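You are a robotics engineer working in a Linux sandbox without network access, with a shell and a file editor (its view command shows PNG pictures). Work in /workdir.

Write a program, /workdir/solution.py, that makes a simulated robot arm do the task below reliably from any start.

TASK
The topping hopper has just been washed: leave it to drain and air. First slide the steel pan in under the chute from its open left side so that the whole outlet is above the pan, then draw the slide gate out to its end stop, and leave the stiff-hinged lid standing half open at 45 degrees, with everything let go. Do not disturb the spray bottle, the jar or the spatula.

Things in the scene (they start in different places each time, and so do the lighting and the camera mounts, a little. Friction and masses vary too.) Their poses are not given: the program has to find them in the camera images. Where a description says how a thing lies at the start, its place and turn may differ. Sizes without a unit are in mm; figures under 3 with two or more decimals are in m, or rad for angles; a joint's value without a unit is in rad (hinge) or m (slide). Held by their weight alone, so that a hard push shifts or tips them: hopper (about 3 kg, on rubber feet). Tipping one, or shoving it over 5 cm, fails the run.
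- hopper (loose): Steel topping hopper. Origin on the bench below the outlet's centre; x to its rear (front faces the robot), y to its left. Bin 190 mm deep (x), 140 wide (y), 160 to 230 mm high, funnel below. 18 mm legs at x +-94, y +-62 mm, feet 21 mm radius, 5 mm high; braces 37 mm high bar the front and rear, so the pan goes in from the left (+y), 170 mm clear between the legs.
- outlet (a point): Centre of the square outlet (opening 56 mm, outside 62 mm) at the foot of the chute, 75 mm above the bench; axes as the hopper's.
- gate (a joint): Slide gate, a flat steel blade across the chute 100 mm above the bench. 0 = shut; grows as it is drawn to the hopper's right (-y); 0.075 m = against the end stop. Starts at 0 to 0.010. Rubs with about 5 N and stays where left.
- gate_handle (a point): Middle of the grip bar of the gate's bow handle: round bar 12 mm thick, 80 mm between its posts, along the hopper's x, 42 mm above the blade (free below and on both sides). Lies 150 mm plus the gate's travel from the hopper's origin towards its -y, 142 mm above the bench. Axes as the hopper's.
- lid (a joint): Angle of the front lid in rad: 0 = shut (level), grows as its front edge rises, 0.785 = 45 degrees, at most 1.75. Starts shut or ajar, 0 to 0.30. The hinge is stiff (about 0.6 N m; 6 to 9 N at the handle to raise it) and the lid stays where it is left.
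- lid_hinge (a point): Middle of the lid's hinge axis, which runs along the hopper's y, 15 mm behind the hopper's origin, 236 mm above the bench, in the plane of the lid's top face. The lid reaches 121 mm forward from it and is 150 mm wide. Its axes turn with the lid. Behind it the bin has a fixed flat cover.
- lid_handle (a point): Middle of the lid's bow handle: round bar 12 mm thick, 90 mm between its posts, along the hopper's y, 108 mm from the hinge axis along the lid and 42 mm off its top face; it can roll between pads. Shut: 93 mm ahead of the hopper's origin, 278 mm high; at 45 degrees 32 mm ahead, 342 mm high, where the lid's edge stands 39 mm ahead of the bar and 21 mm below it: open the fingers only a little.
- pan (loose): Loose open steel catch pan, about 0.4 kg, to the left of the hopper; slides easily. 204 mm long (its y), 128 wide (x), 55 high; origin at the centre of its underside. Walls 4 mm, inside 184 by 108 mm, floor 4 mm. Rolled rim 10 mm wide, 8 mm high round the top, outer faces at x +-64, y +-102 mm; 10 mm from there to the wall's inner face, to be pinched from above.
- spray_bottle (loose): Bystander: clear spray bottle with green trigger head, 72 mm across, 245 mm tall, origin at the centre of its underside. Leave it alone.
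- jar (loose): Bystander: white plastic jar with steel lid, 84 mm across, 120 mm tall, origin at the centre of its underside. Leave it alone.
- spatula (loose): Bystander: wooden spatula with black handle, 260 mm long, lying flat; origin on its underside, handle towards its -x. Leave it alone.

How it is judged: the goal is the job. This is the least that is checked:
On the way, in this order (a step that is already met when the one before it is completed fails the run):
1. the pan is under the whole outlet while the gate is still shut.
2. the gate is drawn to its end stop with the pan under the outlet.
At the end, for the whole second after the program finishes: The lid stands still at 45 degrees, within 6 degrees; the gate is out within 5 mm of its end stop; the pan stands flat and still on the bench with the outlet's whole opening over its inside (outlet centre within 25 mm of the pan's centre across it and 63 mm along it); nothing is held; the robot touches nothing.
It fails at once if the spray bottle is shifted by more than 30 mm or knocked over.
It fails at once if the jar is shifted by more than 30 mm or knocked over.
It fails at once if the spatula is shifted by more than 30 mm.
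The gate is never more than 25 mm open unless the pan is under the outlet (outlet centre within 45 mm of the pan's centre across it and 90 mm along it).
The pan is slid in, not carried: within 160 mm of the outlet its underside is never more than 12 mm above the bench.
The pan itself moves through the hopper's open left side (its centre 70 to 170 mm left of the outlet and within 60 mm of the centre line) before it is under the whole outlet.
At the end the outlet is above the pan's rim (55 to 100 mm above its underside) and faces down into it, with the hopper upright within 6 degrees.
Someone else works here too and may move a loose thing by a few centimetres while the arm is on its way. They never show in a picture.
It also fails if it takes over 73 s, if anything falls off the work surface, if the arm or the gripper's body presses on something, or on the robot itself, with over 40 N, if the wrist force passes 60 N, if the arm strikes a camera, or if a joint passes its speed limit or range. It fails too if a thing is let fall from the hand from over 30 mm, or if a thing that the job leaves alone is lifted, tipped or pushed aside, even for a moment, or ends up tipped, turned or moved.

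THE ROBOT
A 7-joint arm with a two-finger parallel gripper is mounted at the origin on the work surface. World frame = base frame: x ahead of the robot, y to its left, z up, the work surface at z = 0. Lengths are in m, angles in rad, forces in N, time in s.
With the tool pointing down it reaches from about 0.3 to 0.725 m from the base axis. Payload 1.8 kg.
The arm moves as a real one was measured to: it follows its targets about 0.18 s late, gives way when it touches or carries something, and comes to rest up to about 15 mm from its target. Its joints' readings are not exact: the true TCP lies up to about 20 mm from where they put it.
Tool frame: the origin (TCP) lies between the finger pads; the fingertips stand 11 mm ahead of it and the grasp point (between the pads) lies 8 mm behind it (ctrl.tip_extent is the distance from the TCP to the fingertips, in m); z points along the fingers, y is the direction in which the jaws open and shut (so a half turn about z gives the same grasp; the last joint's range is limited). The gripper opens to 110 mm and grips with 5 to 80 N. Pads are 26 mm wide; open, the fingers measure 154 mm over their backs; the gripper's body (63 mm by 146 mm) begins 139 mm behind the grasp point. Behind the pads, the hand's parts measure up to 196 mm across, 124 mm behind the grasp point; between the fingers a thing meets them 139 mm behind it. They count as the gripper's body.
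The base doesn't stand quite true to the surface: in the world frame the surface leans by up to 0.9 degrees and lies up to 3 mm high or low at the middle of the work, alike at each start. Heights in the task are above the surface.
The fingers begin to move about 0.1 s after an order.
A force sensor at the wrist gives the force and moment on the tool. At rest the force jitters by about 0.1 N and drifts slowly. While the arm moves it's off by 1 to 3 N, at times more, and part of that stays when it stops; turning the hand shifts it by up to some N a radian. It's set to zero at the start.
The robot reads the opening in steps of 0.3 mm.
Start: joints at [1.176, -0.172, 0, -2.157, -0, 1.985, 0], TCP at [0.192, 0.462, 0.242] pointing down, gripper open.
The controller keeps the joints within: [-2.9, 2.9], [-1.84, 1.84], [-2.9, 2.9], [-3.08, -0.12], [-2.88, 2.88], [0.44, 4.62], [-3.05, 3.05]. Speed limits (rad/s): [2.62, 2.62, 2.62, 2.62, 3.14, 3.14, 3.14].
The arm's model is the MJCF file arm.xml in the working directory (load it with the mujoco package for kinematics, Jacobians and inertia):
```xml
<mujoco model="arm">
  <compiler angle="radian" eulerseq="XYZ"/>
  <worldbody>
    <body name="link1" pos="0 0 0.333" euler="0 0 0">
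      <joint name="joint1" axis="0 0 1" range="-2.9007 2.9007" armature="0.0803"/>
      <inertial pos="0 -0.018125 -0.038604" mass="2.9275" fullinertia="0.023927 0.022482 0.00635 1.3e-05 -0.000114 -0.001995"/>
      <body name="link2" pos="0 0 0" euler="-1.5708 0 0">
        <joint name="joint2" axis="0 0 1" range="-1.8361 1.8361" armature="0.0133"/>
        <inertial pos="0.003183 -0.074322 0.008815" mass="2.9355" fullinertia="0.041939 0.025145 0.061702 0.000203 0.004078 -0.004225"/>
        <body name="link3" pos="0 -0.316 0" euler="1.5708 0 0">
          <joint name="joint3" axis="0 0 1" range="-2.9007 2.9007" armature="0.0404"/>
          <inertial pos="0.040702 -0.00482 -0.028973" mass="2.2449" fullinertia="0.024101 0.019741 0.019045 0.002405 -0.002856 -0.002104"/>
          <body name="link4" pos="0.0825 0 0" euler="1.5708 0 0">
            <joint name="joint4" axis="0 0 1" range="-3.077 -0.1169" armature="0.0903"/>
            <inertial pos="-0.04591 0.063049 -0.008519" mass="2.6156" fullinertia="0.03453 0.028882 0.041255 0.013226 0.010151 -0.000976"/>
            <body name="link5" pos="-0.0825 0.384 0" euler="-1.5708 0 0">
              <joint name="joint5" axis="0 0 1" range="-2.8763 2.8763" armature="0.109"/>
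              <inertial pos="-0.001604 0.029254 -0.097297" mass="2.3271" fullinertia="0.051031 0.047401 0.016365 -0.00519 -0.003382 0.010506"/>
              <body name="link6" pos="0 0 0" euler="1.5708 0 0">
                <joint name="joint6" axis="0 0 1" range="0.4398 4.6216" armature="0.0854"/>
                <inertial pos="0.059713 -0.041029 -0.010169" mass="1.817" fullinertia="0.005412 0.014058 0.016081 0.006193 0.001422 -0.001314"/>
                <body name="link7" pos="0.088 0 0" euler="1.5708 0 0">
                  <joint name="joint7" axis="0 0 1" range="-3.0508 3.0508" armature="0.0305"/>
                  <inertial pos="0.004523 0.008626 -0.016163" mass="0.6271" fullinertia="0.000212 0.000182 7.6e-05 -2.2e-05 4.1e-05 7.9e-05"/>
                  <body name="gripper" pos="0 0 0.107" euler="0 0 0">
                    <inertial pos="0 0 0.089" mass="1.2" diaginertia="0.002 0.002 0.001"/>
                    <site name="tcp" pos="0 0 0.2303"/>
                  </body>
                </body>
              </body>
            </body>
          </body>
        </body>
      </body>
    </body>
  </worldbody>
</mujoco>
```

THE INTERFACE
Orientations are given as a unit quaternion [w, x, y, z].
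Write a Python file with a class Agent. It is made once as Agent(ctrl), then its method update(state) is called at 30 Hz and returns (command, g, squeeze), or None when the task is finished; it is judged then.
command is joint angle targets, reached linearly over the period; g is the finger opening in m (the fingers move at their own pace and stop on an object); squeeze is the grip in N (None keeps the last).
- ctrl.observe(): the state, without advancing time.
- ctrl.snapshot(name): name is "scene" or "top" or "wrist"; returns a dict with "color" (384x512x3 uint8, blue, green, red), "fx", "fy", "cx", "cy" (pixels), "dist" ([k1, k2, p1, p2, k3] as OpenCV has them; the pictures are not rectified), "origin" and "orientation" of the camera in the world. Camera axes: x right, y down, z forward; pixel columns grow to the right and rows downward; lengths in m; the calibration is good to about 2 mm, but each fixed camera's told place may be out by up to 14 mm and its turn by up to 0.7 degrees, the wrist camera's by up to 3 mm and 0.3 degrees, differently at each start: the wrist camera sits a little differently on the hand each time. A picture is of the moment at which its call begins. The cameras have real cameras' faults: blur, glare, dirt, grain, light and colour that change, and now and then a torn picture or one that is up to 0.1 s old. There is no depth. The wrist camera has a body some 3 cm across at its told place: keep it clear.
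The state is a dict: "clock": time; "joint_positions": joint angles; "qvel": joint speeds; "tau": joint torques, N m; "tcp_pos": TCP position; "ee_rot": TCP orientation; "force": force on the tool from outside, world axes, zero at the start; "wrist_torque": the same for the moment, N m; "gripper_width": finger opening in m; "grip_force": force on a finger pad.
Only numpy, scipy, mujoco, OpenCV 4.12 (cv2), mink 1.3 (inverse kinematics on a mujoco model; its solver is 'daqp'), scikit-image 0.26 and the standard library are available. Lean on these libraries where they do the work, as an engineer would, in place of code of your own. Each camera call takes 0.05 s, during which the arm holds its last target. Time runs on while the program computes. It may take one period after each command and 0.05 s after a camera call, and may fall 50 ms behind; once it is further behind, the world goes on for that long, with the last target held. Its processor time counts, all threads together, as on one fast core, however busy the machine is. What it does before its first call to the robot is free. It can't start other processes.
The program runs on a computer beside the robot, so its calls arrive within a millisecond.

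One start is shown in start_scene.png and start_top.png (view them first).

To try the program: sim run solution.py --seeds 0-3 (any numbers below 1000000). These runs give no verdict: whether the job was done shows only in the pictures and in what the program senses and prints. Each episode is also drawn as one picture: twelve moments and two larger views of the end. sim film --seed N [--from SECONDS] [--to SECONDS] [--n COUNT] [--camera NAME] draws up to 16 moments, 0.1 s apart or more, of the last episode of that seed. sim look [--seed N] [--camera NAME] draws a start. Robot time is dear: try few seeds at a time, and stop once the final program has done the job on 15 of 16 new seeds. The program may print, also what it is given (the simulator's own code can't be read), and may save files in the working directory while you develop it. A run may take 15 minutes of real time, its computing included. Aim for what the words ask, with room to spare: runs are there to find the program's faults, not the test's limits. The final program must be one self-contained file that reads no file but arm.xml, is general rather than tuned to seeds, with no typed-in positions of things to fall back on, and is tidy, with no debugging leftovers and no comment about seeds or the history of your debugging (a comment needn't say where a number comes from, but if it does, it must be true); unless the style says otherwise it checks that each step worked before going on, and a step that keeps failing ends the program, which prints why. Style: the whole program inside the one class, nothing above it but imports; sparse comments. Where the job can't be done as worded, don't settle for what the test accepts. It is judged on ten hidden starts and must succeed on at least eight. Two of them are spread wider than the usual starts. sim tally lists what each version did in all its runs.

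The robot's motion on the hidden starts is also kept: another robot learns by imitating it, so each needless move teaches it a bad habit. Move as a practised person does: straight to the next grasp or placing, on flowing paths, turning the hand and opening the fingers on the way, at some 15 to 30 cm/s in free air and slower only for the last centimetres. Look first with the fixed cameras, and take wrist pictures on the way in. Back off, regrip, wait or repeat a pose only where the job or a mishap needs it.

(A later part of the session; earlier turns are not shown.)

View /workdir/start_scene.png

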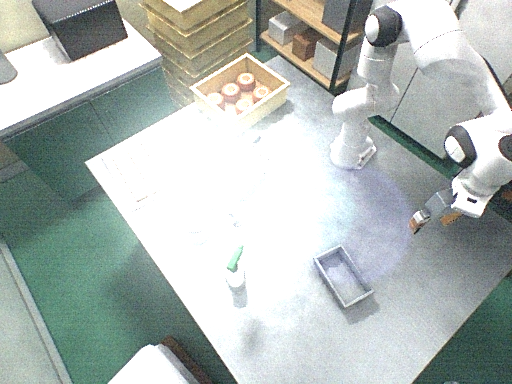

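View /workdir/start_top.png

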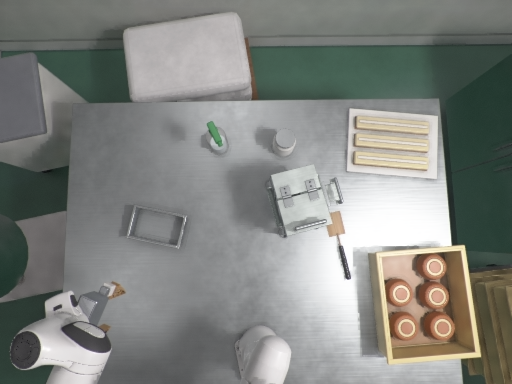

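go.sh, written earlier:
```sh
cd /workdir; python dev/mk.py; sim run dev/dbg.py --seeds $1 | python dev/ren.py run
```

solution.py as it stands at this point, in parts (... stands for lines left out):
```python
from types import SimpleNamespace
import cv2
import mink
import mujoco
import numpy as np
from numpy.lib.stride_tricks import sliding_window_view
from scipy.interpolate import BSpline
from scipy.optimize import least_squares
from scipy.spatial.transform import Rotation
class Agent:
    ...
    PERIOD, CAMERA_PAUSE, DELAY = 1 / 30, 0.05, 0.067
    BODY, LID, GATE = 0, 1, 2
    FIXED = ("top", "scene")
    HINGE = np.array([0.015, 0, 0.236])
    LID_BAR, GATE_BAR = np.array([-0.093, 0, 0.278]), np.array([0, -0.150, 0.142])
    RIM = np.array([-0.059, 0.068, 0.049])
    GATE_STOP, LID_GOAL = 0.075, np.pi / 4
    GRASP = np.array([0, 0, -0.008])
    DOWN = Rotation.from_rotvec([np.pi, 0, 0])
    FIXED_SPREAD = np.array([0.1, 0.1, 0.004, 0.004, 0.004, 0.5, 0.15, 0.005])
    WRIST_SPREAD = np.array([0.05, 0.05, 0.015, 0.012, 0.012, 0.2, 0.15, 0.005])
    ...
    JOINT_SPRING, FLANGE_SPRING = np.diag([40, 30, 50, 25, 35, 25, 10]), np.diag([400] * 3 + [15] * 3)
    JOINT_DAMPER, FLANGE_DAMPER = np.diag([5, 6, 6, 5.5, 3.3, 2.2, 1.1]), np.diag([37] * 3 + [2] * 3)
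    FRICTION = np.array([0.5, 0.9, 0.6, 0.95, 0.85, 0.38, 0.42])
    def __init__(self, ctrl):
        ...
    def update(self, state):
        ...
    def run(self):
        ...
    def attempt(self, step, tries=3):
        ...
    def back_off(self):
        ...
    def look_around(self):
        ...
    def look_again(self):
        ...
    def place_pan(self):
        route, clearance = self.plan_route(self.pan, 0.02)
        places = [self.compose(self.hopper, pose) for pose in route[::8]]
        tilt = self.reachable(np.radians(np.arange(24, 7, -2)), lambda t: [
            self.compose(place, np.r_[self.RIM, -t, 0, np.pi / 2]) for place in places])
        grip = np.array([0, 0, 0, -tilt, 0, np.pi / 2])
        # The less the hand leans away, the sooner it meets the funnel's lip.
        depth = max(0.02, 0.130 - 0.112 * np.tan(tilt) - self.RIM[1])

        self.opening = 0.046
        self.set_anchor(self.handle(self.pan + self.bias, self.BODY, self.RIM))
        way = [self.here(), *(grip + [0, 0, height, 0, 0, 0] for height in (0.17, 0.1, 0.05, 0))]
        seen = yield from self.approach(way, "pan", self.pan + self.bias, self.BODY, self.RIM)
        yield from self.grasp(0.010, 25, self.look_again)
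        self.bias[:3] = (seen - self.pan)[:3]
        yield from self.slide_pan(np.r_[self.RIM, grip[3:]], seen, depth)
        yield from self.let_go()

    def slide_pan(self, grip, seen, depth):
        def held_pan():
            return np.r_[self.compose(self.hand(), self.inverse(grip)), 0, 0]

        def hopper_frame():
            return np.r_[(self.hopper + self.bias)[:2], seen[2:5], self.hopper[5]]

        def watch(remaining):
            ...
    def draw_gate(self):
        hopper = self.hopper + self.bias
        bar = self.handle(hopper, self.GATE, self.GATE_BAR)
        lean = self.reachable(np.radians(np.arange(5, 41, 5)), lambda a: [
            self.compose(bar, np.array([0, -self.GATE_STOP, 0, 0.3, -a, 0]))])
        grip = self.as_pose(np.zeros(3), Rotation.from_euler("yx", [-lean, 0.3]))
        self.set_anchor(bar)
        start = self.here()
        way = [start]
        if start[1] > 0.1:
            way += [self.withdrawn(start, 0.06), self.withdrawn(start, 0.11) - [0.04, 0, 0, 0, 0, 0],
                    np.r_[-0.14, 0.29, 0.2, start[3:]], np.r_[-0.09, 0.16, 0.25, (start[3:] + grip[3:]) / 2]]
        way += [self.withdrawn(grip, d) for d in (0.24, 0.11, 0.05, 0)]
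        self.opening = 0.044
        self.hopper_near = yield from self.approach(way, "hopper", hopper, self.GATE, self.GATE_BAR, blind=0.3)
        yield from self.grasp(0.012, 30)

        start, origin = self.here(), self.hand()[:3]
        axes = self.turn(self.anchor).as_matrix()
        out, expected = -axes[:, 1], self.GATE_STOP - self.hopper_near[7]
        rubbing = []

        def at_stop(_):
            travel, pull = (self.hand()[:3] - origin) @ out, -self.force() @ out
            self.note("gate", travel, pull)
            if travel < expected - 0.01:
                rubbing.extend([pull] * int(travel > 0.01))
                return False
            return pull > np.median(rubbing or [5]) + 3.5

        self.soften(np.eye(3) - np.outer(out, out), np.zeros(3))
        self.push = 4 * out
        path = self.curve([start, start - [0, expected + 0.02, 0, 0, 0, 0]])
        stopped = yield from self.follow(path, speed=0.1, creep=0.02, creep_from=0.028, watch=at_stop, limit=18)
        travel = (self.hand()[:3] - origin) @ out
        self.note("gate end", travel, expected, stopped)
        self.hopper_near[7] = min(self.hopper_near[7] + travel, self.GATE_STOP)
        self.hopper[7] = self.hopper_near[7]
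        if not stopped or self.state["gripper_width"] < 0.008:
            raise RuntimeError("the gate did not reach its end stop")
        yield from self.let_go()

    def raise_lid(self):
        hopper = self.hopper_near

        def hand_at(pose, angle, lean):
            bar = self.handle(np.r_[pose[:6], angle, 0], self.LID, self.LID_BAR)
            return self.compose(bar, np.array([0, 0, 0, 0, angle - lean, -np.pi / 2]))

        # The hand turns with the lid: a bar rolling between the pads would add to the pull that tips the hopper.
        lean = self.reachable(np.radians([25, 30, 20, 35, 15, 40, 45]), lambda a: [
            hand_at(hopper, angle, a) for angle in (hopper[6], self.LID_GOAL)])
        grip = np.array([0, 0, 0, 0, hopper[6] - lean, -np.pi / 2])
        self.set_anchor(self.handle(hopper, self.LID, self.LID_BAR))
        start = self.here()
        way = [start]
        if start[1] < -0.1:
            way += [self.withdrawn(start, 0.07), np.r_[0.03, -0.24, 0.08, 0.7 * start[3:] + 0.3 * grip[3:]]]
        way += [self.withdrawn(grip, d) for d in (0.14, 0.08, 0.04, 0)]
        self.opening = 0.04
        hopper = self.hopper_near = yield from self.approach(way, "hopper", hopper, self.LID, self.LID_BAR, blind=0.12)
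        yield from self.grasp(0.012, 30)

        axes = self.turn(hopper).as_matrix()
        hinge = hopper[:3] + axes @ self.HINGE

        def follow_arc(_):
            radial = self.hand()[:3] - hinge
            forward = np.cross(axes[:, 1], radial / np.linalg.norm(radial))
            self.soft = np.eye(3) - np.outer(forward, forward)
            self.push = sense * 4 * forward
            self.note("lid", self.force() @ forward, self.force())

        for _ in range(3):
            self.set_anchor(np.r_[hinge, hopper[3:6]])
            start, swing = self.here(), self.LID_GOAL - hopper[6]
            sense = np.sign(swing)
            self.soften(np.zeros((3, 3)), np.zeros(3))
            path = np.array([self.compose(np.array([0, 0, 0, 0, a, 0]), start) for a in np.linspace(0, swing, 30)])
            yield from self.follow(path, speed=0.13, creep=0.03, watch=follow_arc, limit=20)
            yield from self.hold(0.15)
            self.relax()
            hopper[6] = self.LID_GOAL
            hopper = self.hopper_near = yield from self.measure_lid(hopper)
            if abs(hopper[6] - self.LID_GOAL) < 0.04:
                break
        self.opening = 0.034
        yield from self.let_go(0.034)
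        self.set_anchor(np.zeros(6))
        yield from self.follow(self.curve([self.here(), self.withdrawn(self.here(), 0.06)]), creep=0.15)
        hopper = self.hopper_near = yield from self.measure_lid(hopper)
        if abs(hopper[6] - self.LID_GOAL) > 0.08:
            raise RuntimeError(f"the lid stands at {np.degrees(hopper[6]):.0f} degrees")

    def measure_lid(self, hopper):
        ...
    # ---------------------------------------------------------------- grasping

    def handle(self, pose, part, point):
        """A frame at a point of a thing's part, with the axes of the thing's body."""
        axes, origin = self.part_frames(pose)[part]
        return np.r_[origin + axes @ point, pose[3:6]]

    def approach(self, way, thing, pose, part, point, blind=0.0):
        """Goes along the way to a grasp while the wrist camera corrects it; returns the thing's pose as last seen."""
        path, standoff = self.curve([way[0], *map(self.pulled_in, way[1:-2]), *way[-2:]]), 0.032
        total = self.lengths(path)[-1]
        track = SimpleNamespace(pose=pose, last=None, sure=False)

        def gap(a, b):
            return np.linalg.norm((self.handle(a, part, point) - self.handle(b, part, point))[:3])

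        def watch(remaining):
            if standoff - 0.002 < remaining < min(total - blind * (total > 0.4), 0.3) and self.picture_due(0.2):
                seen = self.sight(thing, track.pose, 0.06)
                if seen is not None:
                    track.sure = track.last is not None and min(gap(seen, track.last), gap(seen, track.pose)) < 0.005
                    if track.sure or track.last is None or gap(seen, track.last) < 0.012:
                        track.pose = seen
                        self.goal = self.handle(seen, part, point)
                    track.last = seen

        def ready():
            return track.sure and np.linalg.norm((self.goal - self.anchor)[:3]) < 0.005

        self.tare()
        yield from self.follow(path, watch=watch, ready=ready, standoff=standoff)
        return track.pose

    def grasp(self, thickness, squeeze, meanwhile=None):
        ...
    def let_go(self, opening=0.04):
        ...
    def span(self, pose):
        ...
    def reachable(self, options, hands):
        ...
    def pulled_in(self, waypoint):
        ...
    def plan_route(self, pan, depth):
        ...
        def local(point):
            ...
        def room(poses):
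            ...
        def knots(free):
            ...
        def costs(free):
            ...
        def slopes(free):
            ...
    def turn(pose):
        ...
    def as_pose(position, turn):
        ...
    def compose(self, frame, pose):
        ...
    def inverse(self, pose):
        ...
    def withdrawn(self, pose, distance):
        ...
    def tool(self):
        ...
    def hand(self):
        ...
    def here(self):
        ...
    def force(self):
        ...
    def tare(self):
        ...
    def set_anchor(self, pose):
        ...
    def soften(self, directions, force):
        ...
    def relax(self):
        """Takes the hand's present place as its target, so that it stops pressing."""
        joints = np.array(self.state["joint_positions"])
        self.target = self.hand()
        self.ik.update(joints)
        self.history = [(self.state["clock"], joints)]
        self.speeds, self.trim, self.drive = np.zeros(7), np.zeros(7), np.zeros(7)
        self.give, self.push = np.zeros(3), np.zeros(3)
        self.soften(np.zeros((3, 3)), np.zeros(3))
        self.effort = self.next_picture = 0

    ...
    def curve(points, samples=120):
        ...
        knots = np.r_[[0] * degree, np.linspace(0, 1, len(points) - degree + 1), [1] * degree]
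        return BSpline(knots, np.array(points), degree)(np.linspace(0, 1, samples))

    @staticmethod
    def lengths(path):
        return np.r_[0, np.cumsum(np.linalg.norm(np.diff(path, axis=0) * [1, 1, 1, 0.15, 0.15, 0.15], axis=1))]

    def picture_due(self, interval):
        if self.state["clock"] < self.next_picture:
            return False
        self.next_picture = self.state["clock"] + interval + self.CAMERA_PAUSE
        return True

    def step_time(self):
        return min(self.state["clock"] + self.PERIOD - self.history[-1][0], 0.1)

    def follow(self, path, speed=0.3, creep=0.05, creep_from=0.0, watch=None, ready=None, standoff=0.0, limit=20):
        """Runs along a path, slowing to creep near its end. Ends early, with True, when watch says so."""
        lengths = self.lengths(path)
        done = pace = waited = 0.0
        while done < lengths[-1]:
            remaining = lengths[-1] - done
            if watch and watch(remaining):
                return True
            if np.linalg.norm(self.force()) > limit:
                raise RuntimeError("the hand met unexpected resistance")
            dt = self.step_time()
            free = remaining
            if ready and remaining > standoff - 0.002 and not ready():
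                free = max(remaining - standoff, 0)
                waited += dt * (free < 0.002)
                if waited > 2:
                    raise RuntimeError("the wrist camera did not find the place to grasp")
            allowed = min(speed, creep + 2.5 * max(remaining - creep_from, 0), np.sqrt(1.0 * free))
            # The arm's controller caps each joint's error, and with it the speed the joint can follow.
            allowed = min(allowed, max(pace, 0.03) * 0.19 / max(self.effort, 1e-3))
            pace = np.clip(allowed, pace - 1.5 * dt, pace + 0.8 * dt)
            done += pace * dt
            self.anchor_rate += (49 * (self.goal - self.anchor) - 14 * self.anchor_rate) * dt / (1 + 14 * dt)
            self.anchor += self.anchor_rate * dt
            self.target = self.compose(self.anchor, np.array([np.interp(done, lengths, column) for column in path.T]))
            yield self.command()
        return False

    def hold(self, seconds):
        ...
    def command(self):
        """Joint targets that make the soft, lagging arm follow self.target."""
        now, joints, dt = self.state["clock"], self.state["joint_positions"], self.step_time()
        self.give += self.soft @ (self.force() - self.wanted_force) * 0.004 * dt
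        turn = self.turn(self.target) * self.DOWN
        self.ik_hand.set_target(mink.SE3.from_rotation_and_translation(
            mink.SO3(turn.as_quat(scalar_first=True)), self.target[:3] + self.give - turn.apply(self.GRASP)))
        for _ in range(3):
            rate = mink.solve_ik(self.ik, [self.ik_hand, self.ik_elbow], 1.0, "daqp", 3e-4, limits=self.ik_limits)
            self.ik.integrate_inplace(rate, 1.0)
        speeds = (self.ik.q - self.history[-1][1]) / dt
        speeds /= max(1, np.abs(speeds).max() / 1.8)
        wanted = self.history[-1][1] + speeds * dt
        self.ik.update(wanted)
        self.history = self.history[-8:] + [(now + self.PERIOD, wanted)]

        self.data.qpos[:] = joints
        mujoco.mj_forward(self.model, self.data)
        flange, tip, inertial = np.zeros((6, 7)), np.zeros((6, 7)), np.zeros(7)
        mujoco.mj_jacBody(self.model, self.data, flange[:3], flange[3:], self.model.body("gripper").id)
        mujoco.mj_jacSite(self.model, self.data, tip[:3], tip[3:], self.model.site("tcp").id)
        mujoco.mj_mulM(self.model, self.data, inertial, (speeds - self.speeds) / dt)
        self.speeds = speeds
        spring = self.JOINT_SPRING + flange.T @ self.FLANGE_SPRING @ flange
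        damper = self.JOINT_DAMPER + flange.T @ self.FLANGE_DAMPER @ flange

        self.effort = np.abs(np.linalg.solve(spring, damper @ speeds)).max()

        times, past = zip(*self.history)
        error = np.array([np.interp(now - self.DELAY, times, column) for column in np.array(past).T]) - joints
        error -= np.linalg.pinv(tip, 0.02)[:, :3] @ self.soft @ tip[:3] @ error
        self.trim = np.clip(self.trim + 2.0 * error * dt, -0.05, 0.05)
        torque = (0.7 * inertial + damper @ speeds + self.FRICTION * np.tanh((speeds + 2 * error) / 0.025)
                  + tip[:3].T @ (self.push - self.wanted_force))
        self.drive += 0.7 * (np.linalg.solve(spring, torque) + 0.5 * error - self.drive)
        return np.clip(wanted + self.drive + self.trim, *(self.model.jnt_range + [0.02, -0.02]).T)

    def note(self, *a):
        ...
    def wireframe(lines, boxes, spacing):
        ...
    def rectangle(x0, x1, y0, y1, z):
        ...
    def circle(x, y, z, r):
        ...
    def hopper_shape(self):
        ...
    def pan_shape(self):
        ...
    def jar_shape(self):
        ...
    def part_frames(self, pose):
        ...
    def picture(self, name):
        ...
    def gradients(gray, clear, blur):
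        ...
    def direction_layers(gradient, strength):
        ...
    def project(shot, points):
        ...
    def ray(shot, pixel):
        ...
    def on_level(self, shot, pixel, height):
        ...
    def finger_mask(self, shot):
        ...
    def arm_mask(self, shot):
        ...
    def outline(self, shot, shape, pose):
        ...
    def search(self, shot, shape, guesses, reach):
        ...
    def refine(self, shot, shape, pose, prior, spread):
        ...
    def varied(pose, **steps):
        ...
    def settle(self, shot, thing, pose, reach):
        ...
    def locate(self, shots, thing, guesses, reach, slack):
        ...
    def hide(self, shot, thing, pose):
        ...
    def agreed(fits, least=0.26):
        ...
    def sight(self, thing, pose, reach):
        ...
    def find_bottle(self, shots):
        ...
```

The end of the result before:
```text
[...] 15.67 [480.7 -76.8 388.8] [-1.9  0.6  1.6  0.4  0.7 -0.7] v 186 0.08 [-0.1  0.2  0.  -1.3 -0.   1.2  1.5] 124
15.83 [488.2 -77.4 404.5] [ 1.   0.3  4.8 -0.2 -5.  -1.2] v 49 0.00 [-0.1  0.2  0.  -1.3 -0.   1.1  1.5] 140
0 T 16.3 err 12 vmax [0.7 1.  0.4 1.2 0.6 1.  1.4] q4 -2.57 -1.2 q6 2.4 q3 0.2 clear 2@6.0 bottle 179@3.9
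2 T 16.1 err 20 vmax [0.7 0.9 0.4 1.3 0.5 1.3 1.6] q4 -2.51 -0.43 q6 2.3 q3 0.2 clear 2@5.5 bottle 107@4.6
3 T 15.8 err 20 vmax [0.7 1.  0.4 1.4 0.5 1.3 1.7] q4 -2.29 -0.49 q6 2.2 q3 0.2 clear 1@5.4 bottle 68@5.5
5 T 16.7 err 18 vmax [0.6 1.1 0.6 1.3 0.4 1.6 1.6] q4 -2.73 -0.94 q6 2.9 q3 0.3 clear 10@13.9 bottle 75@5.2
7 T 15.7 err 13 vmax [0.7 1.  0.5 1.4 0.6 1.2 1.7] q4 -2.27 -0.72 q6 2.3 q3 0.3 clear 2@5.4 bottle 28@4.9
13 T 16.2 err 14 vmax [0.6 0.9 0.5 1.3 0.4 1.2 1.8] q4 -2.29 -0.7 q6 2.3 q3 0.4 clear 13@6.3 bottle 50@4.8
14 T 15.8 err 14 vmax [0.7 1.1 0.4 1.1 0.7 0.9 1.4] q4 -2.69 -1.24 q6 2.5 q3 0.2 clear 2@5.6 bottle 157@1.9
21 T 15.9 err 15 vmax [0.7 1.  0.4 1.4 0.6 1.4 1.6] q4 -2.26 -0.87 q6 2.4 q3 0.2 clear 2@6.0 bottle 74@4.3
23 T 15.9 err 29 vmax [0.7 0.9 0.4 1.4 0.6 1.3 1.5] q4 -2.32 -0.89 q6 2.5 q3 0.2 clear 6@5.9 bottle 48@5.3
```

```bash
cd /workdir; cat > dev/ed.py <<'E'
s=open('/workdir/solution.py').read()
def rp(a,b):
    global s
    assert s.count(a)==1,(s.count(a),a)
    s=s.replace(a,b)
def between(a,b,new):
    global s
    i=s.index(a);j=s.index(b,i);s=s[:i]+new+s[j:]
def save(): open('/workdir/solution.py','w').write(s)
E
cd dev; python - <<'E'
from ed import *
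between('    def picture_due','    def step_time','''    def picture_due(self, interval):
        """Gives one period's notice, so that the arm is sent ahead to bridge the camera's pause."""
        if self.pause_ahead:
            self.pause_ahead, self.next_picture = False, self.state["clock"] + interval
            return True
        self.pause_ahead = self.state["clock"] >= self.next_picture
        return False

''')
rp("self.effort = self.next_picture = 0","self.effort, self.next_picture, self.pause_ahead = 0, 0, False")
rp("        return np.clip(wanted + self.drive + self.trim,","        lead = speeds * self.CAMERA_PAUSE / 2 * self.pause_ahead\n        return np.clip(wanted + lead + self.drive + self.trim,")
rp("        done = pace = waited = 0.0\n","        done = pace = waited = 0.0\n        self.history, self.pause_ahead = [(self.state[\"clock\"], self.history[-1][1])], False\n")
rp("depth = max(0.02, 0.130","depth = max(0.026, 0.130")
rp("self.plan_route(self.pan, 0.02)","self.plan_route(self.pan, 0.026)")
rp('''seen, depth)
        yield from self.let_go()''','''seen, depth)
        yield from self.let_go(0.027)''')
rp('''        self.opening = 0.044
        self.hopper_near = yield from self.approach(way, "hopper", hopper, self.GATE, self.GATE_BAR, blind=0.3)''','''        self.hopper_near = yield from self.approach(way, "hopper", hopper, self.GATE, self.GATE_BAR, 0.044)''')
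rp('''        self.opening = 0.04
        hopper = self.hopper_near = yield from self.approach(way, "hopper", hopper, self.LID, self.LID_BAR, blind=0.12)''','''        hopper = self.hopper_near = yield from self.approach(way, "hopper", hopper, self.LID, self.LID_BAR, 0.04)''')
rp("        self.opening = 0.046\n","")
rp("self.BODY, self.RIM)\n        yield from self.grasp","self.BODY, self.RIM, 0.046)\n        yield from self.grasp")
rp("part, point, blind=0.0)","part, point, opening)")
rp("            if standoff - 0.002 < remaining < min(total - blind * (total > 0.4), 0.3) and","            if remaining < max(total - 0.08, 0.2):\n                self.opening = opening\n            if standoff - 0.002 < remaining < 0.3 and")
rp("np.r_[-0.14, 0.29, 0.2, start[3:]], np.r_[-0.09, 0.16, 0.25,","np.r_[-0.14, 0.29, 0.18, start[3:]], np.r_[-0.11, 0.16, 0.23,")
rp("(0.24, 0.11, 0.05, 0)","(0.23, 0.11, 0.05, 0)")
rp("(0.14, 0.08, 0.04, 0)","(0.11, 0.07, 0.035, 0)")
rp("np.r_[0.03, -0.24, 0.08,","np.r_[0.03, -0.21, 0.06,")
rp("            hand_at(hopper, angle, a) for angle in (hopper[6], self.LID_GOAL)])","            hand_at(hopper, hopper[6], a), self.withdrawn(hand_at(hopper, self.LID_GOAL, a), 0.04)])")
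rp("        self.opening = 0.034\n","")
rp("self.withdrawn(self.here(), 0.06)]), creep=0.15)","self.withdrawn(self.here(), 0.05)]), creep=0.15)")
save()
E
export OMP_NUM_THREADS=1; python fake.py 0 0 2 3 5 7 13 14 21 23 | grep -v Done; sh go.sh 4;  python rep.py 4 5
```

View /workdir/pics/z.png

```text
0 T 16.0 err 12 vmax [0.7 1.  0.4 1.2 0.6 1.  1.6] q4 -2.57 -1.18 q6 2.4 q3 0.2 clear 12@5.8 bottle 179@3.9
2 T 15.4 err 14 vmax [0.7 1.  0.4 1.3 0.5 1.3 1.6] q4 -2.6 -0.98 q6 2.5 q3 0.2 clear 12@5.2 bottle 108@4.6
3 T 15.2 err 14 vmax [0.7 1.1 0.4 1.4 0.6 1.3 1.8] q4 -2.39 -1.07 q6 2.3 q3 0.2 clear 11@5.2 bottle 66@5.5
5 T 16.4 err 15 vmax [0.6 1.  0.6 1.2 0.4 1.6 1.7] q4 -2.73 -1.01 q6 2.9 q3 0.3 clear 10@13.7 bottle 76@5.3
7 T 15.3 err 13 vmax [0.7 1.  0.5 1.3 0.6 1.2 1.8] q4 -2.37 -1.12 q6 2.3 q3 0.3 clear 11@5.4 bottle 23@5.7
13 T 15.9 err 19 vmax [0.6 0.9 0.7 1.2 0.5 1.1 1.8] q4 -2.38 -1.07 q6 2.3 q3 0.4 clear 16@6.4 bottle 50@4.8
14 T 15.4 err 14 vmax [0.7 1.1 0.4 1.2 0.7 1.  1.6] q4 -2.69 -1.3 q6 2.5 q3 0.2 clear 13@5.4 bottle 157@1.9
21 T 15.5 err 14 vmax [0.7 1.  0.4 1.4 0.6 1.4 1.7] q4 -2.36 -1.11 q6 2.5 q3 0.2 clear 12@5.8 bottle 73@4.3
23 T 15.6 err 16 vmax [0.7 1.  0.4 1.3 0.8 1.3 1.5] q4 -2.42 -1.11 q6 2.5 q3 0.2 clear 12@6.4 bottle 47@5.3
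seed 4: ran (18.94 s, 0.78 s of it while the program computed)
  peaks (forces smoothed over 0.04 s; joint_speed as a share of its limit): {'wrist_N': 9.98, 'joint_speed': 0.59}
  printed:
    Done: pan under the outlet, gate drawn, lid at 45 degrees.
seed 4 drawn, picture: /workdir/pics/film_65_4.png
1 run
1.52 sight wrist pan m0.29 v0.42 [ 555.7  382.3    4.7    2.3    0.7 -253.6    0.     0. ] [ 40.    0.4   4.7   2.3   0.7 -15.    0.    0. ]
1.77 sight wrist pan m0.39 v0.70 [ 540.4  384.9   11.6   11.2   10.7 -240.8    0.     0. ] [-15.2   2.6   6.9   8.9  10.1  12.8   0.    0. ]
2.02 sight wrist pan m0.43 v0.61 [ 541.   381.8    8.7    5.6    7.  -238.4    0.     0. ] [-14.6  -0.5   4.1   3.3   6.3  15.2   0.    0. ]
2.27 sight wrist pan m0.40 v0.61 [ 540.8  380.2    6.3   -3.1    8.5 -230.2    0.     0. ] [-0.3 -1.6 -2.5 -8.7  1.5  8.2  0.   0. ]
2.52 sight wrist pan m0.41 v0.55 [ 540.8  379.8    7.   -19.5  -18.5 -226.3    0.     0. ] [  0.1  -0.4   0.7 -16.4 -27.    3.9   0.    0. ]
3.42 grasp 0.008 [0.0137, -0.6343, 0.7859] [-0.0005, 0.0008, 0.002, 0.002, -0.0003, 0.0032]
3.42 route 0.0098 0.026 [-0.059, 0.068, 0.049, -0.3491, 0.0, 1.5708]
3.51 slide scene pan m0.30 v0.57 [ 512.   385.2   -0.3    0.    -0.1 -213.4    0.     0. ] [-3.4  2.5 -0.3  0.  -0.1 10.   0.   0. ]
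3.86 slide top pan m0.25 v0.68 [ 539.5  363.2   -0.     0.5   -0.3 -251.5    0.     0. ] [ 15.3  14.7  -0.    0.5  -0.3 -46.2   0.    0. ]
4.21 slide scene pan m0.32 v0.58 [ 515.2  282.1   -0.2    0.1    0.2 -245.2    0.     0. ] [  6.    8.2  -0.2   0.1   0.2 -69.8   0.    0. ]
4.56 slide top pan m0.37 v0.67 [ 517.3  234.9   -1.2   -0.2   -0.7 -164.7    0.     0. ] [  5.3  13.6  -1.2  -0.2  -0.7 -20.2   0.    0. ]
4.91 slide scene pan m0.31 v0.53 [ 507.   169.7   -0.8    0.2    0.2 -118.6    0.     0. ] [-4.   6.8 -0.8  0.2  0.2  0.7  0.   0. ]
5.26 slide top pan m0.32 v0.69 [507.1  93.8   0.1   0.1  -0.5 -72.4   0.    0. ] [ -0.8 -11.5   0.1   0.1  -0.5  26.    0.    0. ]
5.61 slide scene pan m0.35 v0.54 [501.6  37.2  -0.1   0.1   0.4 -56.9   0.    0. ] [-3.9 -8.8 -0.1  0.1  0.4 26.1  0.   0. ]
6.51 pan end [-0.0006, 0.0261, 0.0015, 0.001, 0.001, 0.0003]
8.99 sight wrist hopper m0.39 v0.60 [514.8 -99.7   7.  -32.7  -8.  -77.6 254.6   0.7] [ -9.  -15.5  -0.1 -32.7  -8.   -9.4 -10.4   1.6]
9.24 sight wrist hopper m0.38 v0.62 [ 513.4 -102.     5.9  -39.6  -10.4  -85.4  252.     3.4] [-1.4 -2.3 -1.  -6.9 -2.4 -7.8 -2.6  2.7]
9.49 sight wrist hopper m0.40 v0.44 [510.7 -98.8   4.3 -30.7  -8.5 -76.3 297.3   3.8] [-2.6  3.1 -1.6  8.9  1.9  9.1 45.3  0.3]
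9.74 sight wrist hopper m0.38 v0.34 [511.3 -95.7   4.6 -29.5  -9.3 -73.3 273.3   5.1] [  0.5   3.1   0.3   1.2  -0.7   2.9 -24.    1.3]
10.57 grasp 0.0091 [-0.4887, 0.5927, 5.4421] [-0.0, 0.0015, -0.001, 0.0004, 0.0023, 0.001]
10.68 gate 0.0 6.053
10.81 gate 0.007 5.76
10.94 gate 0.021 6.774
11.07 gate 0.037 6.671
11.21 gate 0.049 4.643
11.34 gate 0.055 4.978
11.47 gate 0.059 5.611
11.61 gate 0.063 5.04
11.74 gate 0.065 5.396
11.88 gate 0.068 4.605
12.01 gate 0.069 6.331
12.14 gate 0.069 8.105
Traceback (most recent call last):
  File "/workdir/dev/rep.py", line 22, in <module>
    else: print('%.2f'%t,n[0],*[np.round(x,4).tolist() for x in n[1:]])
                                ~~~~~~~~^^^^^
numpy._core._exceptions._UFuncOutputCastingError: Cannot cast ufunc 'multiply' output from dtype('float64') to dtype('bool') with casting rule 'same_kind'
```

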